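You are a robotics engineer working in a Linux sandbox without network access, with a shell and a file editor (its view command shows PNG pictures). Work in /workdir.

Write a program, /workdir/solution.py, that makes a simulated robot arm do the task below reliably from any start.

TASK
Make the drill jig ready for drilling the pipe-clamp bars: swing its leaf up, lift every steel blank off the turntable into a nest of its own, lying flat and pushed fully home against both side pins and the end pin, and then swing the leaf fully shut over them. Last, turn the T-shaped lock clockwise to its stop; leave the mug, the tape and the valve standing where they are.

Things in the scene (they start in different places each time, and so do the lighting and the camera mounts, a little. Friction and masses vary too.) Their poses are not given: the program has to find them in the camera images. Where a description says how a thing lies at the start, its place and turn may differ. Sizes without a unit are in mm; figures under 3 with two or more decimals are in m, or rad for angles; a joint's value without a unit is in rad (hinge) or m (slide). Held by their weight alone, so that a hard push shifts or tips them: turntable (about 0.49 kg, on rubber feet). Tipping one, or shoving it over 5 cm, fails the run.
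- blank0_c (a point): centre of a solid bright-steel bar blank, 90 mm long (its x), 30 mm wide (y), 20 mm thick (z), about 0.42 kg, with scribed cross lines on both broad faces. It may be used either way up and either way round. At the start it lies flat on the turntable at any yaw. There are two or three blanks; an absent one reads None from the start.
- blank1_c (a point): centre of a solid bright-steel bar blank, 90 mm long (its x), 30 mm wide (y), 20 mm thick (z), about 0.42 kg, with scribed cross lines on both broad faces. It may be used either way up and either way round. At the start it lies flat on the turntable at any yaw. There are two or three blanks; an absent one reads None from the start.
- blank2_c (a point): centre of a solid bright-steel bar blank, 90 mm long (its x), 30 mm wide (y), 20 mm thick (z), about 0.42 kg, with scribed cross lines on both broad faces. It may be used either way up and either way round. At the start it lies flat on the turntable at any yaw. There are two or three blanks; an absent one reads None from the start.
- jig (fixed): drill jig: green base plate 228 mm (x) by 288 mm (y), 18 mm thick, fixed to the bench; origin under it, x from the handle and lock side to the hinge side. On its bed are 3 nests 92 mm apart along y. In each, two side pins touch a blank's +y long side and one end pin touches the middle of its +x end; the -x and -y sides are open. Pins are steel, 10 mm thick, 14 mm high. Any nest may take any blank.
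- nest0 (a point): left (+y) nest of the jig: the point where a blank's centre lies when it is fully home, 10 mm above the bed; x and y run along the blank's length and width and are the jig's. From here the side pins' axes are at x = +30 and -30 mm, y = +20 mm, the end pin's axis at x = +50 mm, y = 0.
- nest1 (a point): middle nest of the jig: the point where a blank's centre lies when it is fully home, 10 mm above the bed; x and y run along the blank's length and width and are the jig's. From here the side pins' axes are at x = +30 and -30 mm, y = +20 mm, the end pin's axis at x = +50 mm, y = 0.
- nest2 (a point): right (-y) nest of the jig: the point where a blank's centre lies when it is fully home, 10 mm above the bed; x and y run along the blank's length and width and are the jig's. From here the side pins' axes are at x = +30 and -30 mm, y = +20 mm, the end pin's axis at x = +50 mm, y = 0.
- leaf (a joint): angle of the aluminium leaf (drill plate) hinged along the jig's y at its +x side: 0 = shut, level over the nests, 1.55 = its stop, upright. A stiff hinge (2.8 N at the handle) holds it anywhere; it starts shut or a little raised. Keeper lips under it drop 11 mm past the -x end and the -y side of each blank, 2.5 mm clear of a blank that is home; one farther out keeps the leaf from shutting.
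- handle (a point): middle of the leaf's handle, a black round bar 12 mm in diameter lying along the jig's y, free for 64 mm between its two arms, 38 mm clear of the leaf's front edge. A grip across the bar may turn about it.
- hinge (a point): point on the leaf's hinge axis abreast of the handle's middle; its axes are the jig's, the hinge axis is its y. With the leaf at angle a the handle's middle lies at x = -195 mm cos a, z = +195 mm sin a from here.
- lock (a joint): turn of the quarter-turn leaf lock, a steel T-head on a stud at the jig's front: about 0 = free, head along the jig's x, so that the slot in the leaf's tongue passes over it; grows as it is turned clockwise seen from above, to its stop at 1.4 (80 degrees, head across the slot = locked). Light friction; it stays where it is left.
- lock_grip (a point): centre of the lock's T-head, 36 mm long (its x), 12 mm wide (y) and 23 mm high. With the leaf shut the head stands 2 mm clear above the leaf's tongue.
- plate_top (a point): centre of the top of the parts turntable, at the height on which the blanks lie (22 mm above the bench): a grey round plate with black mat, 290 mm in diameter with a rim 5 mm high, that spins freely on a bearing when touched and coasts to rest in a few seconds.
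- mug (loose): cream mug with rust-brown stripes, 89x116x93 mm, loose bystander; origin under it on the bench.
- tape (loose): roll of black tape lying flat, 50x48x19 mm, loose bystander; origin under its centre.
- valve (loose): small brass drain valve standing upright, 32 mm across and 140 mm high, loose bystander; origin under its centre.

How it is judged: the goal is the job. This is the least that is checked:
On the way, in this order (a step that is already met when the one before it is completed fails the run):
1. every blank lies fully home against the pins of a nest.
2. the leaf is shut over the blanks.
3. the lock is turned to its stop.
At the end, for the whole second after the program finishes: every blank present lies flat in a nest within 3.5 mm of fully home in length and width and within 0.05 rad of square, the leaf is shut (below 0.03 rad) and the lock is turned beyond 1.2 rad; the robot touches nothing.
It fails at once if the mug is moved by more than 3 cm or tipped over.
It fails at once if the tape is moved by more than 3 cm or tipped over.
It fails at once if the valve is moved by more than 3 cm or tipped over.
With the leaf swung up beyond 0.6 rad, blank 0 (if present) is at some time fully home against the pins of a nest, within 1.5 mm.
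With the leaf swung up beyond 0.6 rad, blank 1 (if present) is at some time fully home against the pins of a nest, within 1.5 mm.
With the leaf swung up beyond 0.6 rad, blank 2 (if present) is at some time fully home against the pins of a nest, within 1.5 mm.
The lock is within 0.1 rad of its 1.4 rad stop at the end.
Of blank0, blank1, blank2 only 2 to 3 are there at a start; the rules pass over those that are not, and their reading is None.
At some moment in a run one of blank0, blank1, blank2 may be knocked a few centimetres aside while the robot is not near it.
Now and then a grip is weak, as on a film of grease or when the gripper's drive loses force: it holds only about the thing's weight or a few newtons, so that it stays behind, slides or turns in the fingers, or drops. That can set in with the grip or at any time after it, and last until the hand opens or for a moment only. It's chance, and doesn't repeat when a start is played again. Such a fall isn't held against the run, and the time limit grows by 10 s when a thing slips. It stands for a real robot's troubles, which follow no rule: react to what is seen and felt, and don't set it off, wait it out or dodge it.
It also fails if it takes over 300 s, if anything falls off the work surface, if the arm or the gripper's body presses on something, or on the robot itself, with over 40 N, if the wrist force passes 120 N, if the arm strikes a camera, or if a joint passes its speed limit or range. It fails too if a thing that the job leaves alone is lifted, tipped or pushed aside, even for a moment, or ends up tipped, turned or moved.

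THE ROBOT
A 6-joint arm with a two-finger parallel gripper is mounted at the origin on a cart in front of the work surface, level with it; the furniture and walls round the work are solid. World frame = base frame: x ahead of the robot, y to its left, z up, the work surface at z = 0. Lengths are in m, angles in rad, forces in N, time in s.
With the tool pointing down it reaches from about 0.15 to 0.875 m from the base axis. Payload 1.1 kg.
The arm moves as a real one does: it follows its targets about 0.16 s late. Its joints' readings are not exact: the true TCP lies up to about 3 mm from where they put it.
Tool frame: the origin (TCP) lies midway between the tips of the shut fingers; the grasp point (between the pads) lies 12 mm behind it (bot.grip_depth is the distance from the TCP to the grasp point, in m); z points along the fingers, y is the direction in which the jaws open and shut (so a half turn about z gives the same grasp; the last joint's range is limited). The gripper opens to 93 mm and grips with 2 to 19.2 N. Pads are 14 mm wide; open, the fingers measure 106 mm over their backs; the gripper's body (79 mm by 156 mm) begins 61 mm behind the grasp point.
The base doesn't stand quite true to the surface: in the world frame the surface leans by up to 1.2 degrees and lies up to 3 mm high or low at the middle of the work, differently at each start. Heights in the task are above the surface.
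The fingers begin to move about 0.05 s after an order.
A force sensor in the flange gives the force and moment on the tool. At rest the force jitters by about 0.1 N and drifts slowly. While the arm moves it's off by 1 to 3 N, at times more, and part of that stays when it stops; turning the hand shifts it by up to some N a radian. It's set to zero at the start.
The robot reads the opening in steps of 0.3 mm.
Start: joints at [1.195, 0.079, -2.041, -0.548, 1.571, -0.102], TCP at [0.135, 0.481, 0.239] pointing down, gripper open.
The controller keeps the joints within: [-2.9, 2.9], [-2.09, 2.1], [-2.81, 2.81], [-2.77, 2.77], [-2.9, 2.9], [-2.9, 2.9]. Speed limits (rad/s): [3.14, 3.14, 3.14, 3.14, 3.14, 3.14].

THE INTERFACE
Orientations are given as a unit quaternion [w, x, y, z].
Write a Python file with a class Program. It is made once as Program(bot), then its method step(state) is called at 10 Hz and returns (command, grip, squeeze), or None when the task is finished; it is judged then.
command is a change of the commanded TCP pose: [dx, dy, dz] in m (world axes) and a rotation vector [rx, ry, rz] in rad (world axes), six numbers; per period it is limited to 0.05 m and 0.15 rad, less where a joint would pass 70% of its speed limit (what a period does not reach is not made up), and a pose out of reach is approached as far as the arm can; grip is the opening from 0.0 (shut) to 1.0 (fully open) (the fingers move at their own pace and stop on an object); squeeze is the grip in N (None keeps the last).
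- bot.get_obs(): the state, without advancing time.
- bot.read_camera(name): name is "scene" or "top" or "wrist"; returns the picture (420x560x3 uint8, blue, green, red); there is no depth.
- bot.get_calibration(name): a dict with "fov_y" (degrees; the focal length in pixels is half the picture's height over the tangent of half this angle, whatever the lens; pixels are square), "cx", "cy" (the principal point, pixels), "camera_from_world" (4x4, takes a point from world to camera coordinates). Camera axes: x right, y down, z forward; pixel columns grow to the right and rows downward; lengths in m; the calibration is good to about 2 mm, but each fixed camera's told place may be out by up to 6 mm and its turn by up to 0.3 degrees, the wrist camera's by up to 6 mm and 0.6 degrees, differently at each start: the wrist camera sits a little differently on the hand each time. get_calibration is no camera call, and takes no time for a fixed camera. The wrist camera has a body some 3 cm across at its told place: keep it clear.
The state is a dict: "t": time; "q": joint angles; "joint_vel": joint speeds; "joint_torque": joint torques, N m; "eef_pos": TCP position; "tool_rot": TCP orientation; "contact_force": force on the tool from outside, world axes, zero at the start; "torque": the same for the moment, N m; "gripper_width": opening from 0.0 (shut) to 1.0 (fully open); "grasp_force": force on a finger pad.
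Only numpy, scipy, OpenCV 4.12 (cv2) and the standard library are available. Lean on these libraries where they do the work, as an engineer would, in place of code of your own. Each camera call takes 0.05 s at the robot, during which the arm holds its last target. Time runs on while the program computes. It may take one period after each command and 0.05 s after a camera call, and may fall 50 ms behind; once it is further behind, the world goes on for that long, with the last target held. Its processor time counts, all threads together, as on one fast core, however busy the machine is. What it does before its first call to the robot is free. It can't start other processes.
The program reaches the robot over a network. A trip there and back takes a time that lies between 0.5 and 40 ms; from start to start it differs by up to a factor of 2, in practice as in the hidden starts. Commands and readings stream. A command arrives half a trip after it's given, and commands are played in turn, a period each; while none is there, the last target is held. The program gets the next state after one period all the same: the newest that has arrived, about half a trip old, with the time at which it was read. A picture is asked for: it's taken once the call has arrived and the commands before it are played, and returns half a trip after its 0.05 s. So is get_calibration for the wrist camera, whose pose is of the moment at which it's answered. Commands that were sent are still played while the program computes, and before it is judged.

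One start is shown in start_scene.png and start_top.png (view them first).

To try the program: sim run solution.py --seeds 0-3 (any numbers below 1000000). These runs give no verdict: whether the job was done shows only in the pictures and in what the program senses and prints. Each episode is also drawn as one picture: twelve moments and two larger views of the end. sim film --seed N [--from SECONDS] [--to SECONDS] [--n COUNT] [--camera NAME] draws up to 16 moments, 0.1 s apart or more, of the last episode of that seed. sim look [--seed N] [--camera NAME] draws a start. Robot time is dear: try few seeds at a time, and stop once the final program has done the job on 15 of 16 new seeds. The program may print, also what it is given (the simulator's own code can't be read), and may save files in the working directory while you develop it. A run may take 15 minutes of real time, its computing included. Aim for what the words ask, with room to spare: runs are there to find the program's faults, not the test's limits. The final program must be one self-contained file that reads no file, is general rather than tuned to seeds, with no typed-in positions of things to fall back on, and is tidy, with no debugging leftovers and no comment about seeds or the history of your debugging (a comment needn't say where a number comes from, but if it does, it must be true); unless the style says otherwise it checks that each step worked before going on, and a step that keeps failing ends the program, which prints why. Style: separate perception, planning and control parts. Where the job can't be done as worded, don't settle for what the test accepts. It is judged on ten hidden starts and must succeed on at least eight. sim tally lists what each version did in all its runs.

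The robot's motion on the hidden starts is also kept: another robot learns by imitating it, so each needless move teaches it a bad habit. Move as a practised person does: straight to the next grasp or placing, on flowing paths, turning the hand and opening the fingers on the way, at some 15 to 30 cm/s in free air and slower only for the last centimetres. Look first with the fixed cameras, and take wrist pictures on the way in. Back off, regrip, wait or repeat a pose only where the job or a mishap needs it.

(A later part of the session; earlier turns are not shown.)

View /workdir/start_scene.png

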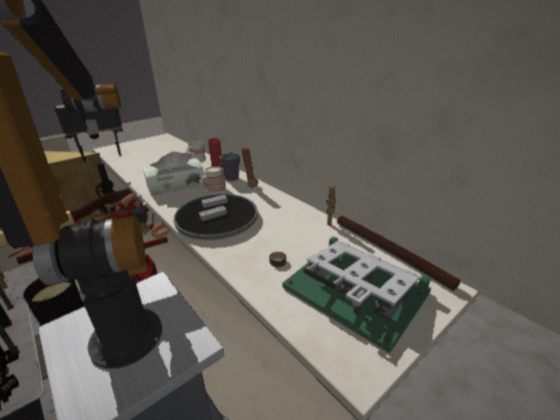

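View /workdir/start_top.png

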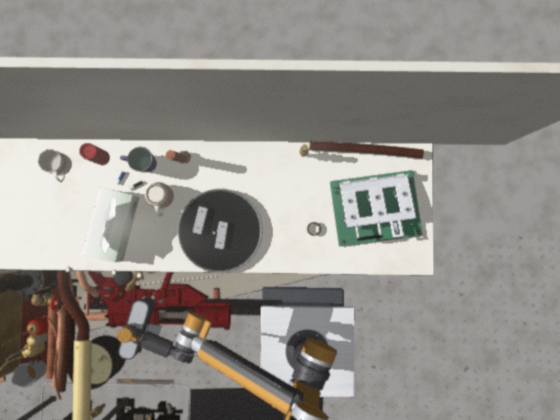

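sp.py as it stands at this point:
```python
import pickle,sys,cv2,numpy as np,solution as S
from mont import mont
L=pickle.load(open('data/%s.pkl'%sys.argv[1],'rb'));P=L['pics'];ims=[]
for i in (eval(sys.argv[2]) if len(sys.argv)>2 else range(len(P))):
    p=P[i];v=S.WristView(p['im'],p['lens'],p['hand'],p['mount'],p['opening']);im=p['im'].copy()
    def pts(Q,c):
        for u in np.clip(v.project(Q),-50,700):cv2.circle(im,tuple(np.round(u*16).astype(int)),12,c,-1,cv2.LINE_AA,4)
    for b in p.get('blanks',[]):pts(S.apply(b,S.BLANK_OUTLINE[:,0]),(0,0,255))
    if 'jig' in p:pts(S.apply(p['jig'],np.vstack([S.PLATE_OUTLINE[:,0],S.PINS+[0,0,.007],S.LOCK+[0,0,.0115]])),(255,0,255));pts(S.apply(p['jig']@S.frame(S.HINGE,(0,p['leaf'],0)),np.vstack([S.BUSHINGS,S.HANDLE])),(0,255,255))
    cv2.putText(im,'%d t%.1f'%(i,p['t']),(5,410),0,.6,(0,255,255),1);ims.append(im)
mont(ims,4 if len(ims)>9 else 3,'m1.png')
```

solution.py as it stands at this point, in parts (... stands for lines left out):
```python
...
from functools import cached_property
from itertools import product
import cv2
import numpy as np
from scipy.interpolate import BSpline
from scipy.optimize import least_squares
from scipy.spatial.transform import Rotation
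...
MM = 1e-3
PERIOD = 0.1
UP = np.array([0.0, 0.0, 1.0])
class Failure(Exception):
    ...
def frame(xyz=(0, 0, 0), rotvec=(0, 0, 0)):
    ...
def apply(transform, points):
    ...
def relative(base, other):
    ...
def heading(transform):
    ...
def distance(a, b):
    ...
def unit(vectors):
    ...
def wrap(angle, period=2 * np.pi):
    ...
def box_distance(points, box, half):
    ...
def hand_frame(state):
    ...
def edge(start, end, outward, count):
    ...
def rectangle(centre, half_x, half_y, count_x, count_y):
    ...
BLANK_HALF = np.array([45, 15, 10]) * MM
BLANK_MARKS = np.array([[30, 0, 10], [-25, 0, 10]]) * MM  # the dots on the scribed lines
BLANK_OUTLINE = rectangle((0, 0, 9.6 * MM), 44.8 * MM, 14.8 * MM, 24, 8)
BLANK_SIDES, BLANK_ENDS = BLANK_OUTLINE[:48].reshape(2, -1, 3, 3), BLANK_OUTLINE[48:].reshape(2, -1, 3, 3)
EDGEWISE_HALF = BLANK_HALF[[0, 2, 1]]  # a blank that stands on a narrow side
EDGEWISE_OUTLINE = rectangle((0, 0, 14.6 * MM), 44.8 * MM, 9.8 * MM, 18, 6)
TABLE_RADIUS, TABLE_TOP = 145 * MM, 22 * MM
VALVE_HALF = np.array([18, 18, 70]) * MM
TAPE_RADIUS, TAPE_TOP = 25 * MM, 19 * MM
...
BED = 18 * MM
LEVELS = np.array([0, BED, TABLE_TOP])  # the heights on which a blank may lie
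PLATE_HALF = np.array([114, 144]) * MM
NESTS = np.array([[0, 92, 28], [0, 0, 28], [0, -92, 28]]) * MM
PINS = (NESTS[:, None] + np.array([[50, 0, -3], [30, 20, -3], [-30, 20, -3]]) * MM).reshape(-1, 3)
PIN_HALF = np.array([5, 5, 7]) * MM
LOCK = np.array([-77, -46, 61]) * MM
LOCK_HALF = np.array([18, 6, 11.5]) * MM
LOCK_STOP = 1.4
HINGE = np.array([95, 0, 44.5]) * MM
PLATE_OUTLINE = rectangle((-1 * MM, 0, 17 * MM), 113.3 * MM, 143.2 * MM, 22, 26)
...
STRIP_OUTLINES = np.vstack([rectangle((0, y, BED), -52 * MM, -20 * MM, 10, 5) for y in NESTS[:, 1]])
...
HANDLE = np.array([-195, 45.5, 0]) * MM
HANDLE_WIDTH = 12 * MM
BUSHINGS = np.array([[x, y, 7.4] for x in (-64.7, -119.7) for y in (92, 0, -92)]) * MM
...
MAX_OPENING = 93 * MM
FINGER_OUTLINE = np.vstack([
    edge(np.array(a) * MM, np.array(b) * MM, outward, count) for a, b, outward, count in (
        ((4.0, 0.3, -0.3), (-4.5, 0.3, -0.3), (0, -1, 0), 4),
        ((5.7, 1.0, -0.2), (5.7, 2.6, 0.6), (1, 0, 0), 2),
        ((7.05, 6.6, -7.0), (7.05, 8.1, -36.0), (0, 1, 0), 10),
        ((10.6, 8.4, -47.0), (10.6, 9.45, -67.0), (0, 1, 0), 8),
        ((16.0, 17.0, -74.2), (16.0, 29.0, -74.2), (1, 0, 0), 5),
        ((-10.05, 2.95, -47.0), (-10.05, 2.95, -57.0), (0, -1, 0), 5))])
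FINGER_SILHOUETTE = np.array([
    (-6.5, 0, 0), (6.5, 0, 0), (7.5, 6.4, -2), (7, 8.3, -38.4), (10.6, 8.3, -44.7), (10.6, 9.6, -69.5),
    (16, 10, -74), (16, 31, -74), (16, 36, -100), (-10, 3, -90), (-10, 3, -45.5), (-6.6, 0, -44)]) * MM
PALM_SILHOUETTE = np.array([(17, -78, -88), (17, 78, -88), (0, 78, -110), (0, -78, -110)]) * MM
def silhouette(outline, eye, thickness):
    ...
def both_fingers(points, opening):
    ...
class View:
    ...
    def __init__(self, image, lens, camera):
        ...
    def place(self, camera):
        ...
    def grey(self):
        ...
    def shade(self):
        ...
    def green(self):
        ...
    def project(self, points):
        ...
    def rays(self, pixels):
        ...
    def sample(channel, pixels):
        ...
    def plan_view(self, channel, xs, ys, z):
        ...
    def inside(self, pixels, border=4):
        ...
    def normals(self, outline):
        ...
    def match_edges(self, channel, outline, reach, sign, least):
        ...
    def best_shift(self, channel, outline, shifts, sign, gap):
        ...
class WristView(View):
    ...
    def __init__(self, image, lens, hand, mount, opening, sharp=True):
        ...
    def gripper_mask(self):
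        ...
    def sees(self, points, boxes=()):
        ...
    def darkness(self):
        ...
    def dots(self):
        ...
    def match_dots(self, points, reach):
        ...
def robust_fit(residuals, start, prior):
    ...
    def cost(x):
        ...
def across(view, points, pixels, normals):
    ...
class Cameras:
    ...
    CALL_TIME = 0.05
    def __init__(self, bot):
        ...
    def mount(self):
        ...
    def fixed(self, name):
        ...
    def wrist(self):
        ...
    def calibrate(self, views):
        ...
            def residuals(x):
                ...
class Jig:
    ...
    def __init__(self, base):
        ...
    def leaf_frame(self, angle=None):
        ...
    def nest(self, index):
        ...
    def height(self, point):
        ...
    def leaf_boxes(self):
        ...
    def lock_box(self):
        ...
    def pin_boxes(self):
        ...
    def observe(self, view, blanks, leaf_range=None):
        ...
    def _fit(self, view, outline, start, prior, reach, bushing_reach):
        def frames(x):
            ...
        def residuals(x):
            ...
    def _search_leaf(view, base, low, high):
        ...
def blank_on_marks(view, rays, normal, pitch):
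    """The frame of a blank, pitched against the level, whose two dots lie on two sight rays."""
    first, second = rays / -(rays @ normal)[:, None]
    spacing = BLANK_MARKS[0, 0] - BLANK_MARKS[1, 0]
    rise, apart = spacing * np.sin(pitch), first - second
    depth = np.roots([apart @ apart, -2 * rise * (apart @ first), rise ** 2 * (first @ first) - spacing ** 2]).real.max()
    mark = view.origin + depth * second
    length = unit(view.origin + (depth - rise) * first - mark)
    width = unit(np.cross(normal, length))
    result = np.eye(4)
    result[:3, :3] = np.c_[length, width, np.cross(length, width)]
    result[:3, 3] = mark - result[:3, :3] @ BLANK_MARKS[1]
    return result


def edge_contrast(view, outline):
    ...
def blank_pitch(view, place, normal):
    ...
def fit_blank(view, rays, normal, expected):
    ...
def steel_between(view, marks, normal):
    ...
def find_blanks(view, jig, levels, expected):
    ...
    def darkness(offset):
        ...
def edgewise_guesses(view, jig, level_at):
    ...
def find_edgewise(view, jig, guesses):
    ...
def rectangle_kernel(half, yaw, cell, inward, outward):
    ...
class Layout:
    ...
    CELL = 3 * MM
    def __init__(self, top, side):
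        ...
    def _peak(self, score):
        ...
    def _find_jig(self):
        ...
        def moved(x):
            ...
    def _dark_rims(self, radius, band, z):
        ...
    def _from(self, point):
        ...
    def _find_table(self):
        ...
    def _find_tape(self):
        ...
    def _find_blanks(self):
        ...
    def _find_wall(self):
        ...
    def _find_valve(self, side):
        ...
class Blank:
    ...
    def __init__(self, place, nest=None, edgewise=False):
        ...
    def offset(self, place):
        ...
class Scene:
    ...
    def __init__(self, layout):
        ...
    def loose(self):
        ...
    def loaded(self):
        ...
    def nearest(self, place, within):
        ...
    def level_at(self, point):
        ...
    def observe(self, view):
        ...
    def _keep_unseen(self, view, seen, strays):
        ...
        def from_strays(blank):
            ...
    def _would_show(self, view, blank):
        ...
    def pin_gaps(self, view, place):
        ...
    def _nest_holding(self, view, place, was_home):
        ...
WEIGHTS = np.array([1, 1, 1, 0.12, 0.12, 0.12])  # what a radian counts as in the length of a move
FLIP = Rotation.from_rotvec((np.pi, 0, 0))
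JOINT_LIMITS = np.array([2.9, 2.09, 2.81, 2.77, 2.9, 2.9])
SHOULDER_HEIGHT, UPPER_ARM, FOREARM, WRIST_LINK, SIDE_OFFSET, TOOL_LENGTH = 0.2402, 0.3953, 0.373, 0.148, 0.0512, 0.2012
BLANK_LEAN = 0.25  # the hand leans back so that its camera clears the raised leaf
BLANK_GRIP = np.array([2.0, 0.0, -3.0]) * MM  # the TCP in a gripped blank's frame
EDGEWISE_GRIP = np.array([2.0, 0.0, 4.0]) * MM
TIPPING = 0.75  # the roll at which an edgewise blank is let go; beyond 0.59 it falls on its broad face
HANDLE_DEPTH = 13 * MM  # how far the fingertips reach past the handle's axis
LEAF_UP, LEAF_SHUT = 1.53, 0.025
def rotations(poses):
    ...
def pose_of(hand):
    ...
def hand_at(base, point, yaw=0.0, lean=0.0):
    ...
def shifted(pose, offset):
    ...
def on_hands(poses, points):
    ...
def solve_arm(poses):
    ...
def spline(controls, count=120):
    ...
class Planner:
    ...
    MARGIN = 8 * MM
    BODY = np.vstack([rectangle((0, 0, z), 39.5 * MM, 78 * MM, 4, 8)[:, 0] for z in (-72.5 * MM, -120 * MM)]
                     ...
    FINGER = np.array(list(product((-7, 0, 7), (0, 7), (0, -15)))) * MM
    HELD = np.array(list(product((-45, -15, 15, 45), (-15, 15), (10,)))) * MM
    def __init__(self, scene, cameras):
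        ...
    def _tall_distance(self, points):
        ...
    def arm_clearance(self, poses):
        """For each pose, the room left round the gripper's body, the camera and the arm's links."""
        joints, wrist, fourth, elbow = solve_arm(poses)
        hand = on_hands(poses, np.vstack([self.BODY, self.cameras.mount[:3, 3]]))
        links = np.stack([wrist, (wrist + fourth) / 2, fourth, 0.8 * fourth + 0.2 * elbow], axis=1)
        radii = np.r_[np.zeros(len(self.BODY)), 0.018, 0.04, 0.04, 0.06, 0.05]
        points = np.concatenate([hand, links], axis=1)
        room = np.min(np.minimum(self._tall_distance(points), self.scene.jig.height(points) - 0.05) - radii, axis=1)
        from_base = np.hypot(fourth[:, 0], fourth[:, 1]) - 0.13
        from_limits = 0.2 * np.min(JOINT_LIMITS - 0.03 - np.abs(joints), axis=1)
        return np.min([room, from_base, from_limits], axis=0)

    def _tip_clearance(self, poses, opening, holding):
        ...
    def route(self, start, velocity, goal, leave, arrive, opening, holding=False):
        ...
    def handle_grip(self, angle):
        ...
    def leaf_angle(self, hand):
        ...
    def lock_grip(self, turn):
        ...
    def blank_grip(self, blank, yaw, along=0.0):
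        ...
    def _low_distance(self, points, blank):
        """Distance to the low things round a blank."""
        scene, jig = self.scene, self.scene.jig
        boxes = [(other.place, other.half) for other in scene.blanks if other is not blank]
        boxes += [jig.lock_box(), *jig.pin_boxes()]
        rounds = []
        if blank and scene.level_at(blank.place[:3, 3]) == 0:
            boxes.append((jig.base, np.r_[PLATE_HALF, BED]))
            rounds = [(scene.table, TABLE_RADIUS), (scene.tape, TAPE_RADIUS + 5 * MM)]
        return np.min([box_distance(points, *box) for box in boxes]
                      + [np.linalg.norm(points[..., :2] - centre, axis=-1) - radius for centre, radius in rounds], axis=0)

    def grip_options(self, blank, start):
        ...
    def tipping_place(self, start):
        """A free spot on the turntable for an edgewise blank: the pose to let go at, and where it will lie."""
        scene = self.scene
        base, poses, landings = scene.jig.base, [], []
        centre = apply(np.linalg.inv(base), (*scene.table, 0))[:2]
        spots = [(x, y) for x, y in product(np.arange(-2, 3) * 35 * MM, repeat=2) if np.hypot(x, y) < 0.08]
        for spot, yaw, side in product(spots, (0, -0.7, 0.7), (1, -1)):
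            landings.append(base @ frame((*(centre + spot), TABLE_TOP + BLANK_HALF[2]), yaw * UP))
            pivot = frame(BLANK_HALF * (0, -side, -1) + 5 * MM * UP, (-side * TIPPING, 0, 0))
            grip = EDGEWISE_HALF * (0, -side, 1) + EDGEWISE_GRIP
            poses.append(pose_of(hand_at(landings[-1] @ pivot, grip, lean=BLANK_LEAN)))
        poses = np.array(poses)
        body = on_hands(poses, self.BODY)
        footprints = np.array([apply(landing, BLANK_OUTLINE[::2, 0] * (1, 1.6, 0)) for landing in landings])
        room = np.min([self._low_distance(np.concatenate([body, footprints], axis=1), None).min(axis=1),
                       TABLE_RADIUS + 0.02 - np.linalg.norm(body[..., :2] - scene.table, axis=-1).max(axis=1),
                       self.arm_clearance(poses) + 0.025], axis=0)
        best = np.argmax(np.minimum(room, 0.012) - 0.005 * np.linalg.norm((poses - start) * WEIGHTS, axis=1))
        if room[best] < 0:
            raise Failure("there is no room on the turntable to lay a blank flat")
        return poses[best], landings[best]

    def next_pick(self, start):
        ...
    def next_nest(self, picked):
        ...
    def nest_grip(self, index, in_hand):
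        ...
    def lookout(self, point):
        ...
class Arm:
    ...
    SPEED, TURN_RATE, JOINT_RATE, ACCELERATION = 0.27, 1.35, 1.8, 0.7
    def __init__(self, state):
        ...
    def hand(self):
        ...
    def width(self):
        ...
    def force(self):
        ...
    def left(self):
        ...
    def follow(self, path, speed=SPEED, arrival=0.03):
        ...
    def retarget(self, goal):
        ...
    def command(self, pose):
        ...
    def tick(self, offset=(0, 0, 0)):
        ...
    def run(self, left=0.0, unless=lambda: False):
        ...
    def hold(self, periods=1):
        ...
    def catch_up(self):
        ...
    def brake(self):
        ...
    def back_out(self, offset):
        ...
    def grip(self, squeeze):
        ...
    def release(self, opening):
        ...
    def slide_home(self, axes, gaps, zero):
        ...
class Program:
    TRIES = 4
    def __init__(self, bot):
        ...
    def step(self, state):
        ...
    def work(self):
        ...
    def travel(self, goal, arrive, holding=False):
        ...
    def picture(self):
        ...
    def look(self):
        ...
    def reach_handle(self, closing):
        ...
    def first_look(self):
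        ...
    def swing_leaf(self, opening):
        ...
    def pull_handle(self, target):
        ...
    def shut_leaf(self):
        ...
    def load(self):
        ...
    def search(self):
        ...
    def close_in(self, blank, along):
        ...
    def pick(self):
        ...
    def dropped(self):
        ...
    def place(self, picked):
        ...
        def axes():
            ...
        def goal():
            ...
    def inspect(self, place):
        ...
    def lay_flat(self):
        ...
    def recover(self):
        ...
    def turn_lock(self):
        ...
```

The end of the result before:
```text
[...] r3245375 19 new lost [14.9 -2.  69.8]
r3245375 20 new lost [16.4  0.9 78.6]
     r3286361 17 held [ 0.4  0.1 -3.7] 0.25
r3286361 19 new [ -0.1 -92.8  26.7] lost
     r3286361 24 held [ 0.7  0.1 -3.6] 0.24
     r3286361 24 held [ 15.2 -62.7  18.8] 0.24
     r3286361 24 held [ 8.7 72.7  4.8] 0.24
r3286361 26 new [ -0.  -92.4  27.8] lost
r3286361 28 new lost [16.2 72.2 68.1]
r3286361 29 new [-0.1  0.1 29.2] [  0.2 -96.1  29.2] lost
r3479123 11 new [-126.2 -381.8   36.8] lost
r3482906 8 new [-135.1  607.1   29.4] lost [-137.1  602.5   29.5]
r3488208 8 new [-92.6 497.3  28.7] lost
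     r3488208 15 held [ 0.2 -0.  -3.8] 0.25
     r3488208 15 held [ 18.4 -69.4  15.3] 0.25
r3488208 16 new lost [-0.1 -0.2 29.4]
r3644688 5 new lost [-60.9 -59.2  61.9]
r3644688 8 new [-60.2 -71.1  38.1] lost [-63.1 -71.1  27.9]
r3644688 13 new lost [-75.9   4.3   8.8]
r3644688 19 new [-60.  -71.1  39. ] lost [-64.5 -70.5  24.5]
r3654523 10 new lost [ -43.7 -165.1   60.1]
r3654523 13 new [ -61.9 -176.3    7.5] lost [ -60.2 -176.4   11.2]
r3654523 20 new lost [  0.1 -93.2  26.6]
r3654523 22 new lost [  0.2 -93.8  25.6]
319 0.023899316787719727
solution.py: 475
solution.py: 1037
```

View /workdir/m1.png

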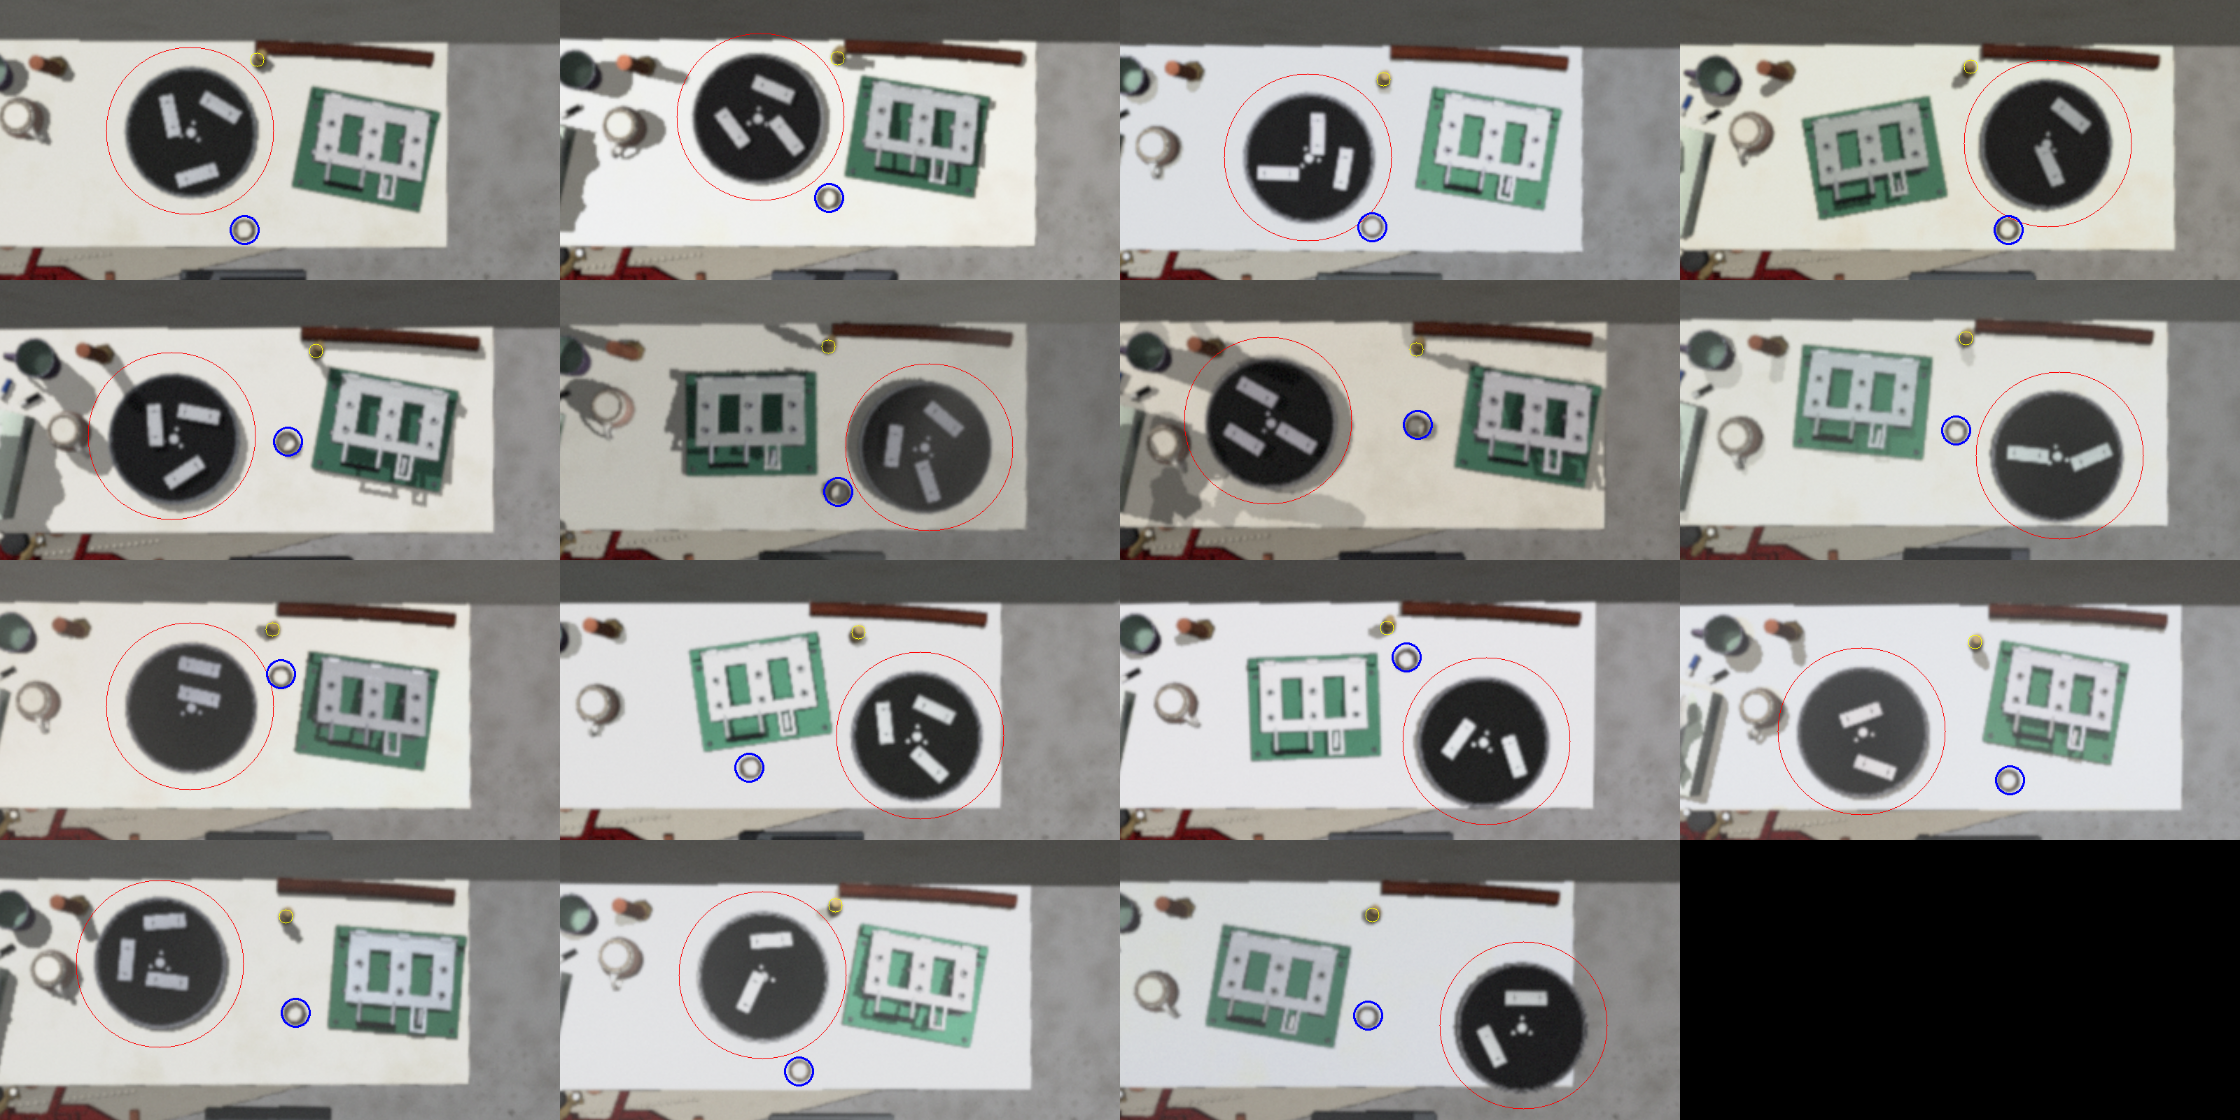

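```bash
cd /workdir && cat > t8.py <<'E'
import pickle,glob,time,numpy as np,solution as S
from solution import *
np.set_printoptions(precision=2,suppress=True,linewidth=190)
import types
for f in sorted(glob.glob('data/r*.pkl')):
    L=pickle.load(open(f,'rb'))
    l=Layout(*[View(L[n][0],L[n][1],np.linalg.inv(L[n][1]['camera_from_world'])) for n in('top','scene')])
    sc=Scene(l);sc.jig.leaf=1.52;sc.blanks=sc.blanks[:2];pl=Planner(sc,types.SimpleNamespace(mount=L['pics'][-1]['mount']))
    m=(l.table+l.jig[:2,3])/2;st=pl.blank_grip(Blank(frame((*m,.015)),edgewise=True),0)
    t=time.time()
    try:
        g,land=pl.tipping_place(st);t1=time.time()-t;p=pl.route(st,np.zeros(6),g,.068*UP,.06*UP,.03,True)
        print(f[5:13],g,(land[:2,3]-l.table),'%.3f %.3f'%(t1,time.time()-t),pl.arm_clearance(g[None])*1e3,p[:,2].max())
    except Failure as e:print(f,e)
for r in ('r3674878','r3654523'):
    L=pickle.load(open('data/%s.pkl'%r,'rb'));J=L['scene_'][3];lg=L['log']
    for a,b in zip(lg,lg[1:]):
        if a['open']==0 and b['open']==0 and a['grasp_force']>15 and b['grasp_force']<5:print(r,a['t'],(a['eef_pos']-J[:3,3])@J[:3,:3]*1e3,(a['pose'][:3]-J[:3,3])@J[:3,:3]*1e3)
E
python3 t8.py; python3 sp.py r3488208 "[15,16,17]"
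```

View /workdir/m1.png

```text
r3060350 [ 0.53  0.06  0.05 -0.8  -0.67  0.4 ] [ 0.02 -0.08] 0.034 0.038 [-11.2] 0.10501059199360424
r3242062 [ 0.61  0.13  0.05 -0.07 -0.77 -0.15] [ 0.06 -0.05] 0.034 0.037 [-11.2] 0.10501059199360424
r3245375 [ 0.5   0.16  0.05 -0.07 -0.77 -0.14] [ 0.03 -0.01] 0.036 0.040 [-11.2] 0.10501059199360424
r3283068 [ 0.44 -0.06  0.05  0.78  0.68  0.39] [-0.05  0.06] 0.028 0.031 [-11.2] 0.10501059199360424
r3286361 [ 0.5   0.23  0.05  0.61 -0.5  -0.6 ] [ 0.03 -0.04] 0.038 0.042 [-11.2] 0.10501059199360424
r3462947 [ 0.44 -0.06  0.05  0.78  0.68  0.39] [-0.05  0.06] 0.031 0.033 [-11.2] 0.10501059199360424
r3479123 [ 0.48 -0.2   0.05 -0.09  0.74 -0.27] [0.03 0.  ] 0.032 0.036 [-11.2] 0.10501059199360424
r3482906 [ 0.56  0.25  0.05 -0.06 -0.77 -0.15] [ 0.06 -0.05] 0.031 0.034 [-11.2] 0.10501059199360424
r3488208 [ 0.5   0.23  0.05  0.61 -0.5  -0.6 ] [ 0.03 -0.04] 0.035 0.038 [-11.2] 0.10501059199360424
r3512649 [ 0.35 -0.16  0.05  0.5   0.76  0.19] [-0.07  0.01] 0.034 0.038 [-11.2] 0.10501059199360424
r3523201 [ 0.41  0.2   0.05 -0.74 -0.69  0.36] [-0.07  0.01] 0.029 0.032 [-11.2] 0.10501059199360424
r3644688 [ 0.5  -0.24  0.05 -0.66  0.48 -0.62] [ 0.07 -0.02] 0.029 0.032 [-11.2] 0.10501059199360424
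r3654523 [ 0.34 -0.18  0.05  0.64  0.73  0.29] [-0.07 -0.  ] 0.034 0.038 [-11.2] 0.10501059199360424
r3674878 [ 0.42  0.19  0.05 -0.08 -0.77 -0.14] [-0.01 -0.07] 0.028 0.031 [-11.2] 0.10501059199360424
r3762678 [ 0.53  0.18  0.05  0.02 -0.75 -0.21] [-0.01 -0.07] 0.029 0.032 [-11.2] 0.10501059199360424
r3674878 11.3917 [-136.8   258.84   95.48] [-91.67 201.82  96.41]
r3674878 17.625 [-42.99 130.81  89.94] [-5.57 90.71 83.45]
r3674878 29.4583 [-58.55 203.13  97.11] [-41.15 132.85  98.7 ]
r3654523 10.7667 [ -89.91 -350.59  103.25] [ -66.7  -282.15  103.17]
r3654523 15.6333 [ -49.39 -230.49   98.64] [ -26.34 -163.91  101.96]
r3654523 28.0833 [ -39.24 -153.87  102.53] [-20.61 -82.68 102.48]
```

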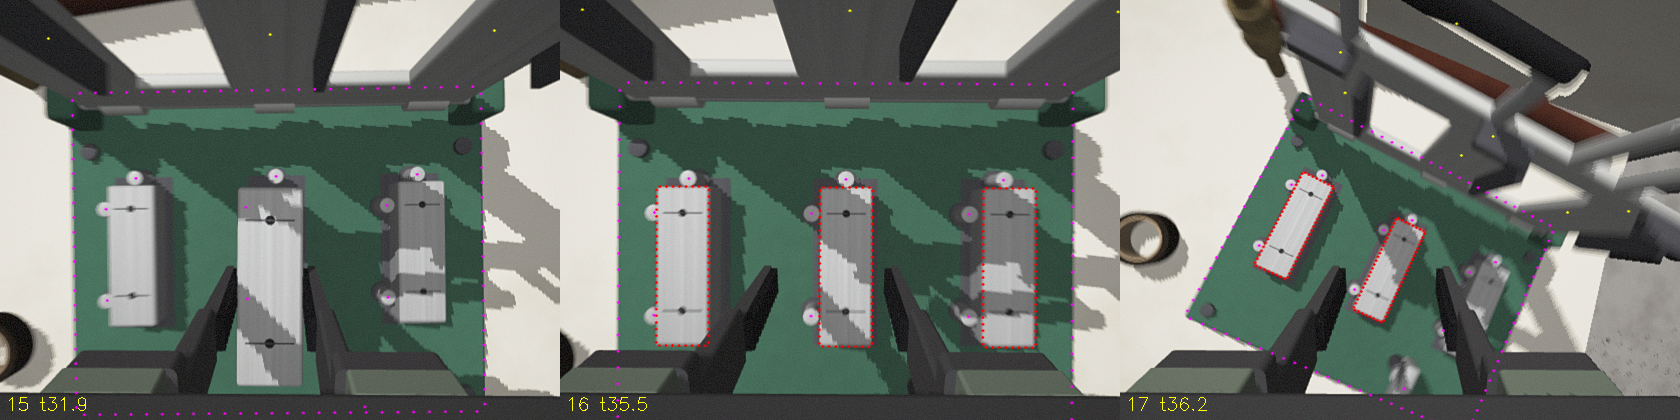

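```bash
cd /workdir && cat > e3.py <<'E'
exec(open('ed.py').read())
rep("self.scene.jig.height(points) - 0.05) - radii","self.scene.jig.height(points) - 0.028) - radii")
rep("self.arm_clearance(poses) + 0.025], axis=0)","self.arm_clearance(poses)], axis=0)")
rep("np.minimum(room, 0.012) - 0.005","np.minimum(room, 0.01) - 0.005")
rep('''    depth = np.roots([apart @ apart, -2 * rise * (apart @ first), rise ** 2 * (first @ first) - spacing ** 2]).real.max()
''','''    quadratic = [apart @ apart, -2 * rise * (apart @ first), rise ** 2 * (first @ first) - spacing ** 2]
    depth = np.roots(quadratic).real.max()
''')
rep('''        return np.min([box_distance(points, *box) for box in boxes]
                      + [np.linalg.norm(points[..., :2] - centre, axis=-1) - radius for centre, radius in rounds], axis=0)
''','''        distances = [np.linalg.norm(points[..., :2] - centre, axis=-1) - radius for centre, radius in rounds]
        return np.min(distances + [box_distance(points, *box) for box in boxes], axis=0)
''')
save()
E
python3 e3.py; cat > t9.py <<'E'
import pickle,numpy as np,solution as S,cv2
from solution import *
np.set_printoptions(precision=2,suppress=True,linewidth=190)
for r,i in(('r3488208',16),('r3060350',9)):
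    L=pickle.load(open('data/%s.pkl'%r,'rb'));p=L['pics'][i];j=Jig(p.get('jig',L['scene_'][3]));j.leaf=1.52
    v=WristView(p['im'],p['lens'],p['hand'],p['mount'],p['opening'])
    for b in p['blanks']:
        m=apply(b,BLANK_MARKS);f,d=v.match_dots(m,3);print(v.project(m).ravel(),f,d.ravel(),steel_between(v,m,j.base[:3,2]),f.all() and fit_blank(v,v.rays(d),j.base[:3,2],[]) is not None)
        for u in v.project(m).astype(int):print(v.grey[u[1],u[0]],end=' ')
        print()
E
python3 t9.py
```

```text
[121.91 212.34 121.6  310.21] [ True  True] [122.15 212.4  121.69 310.3 ] True True
60.0 58.0 
[449.49 214.05 449.21 312.08] [ True  True] [449.54 213.92 449.18 311.89] True True
42.0 29.0 
[285.75 213.17 285.29 311.16] [ True  True] [285.9  213.22 285.19 311.25] True True
51.0 67.0 
[409.44 334.07 342.52 378.82] [ True  True] [409.45 334.04 342.49 378.71] False True
46.0 56.0 
[210.19 167.19 252.36 238.46] [ True  True] [210.24 167.19 252.24 238.21] True True
73.0 32.0
```

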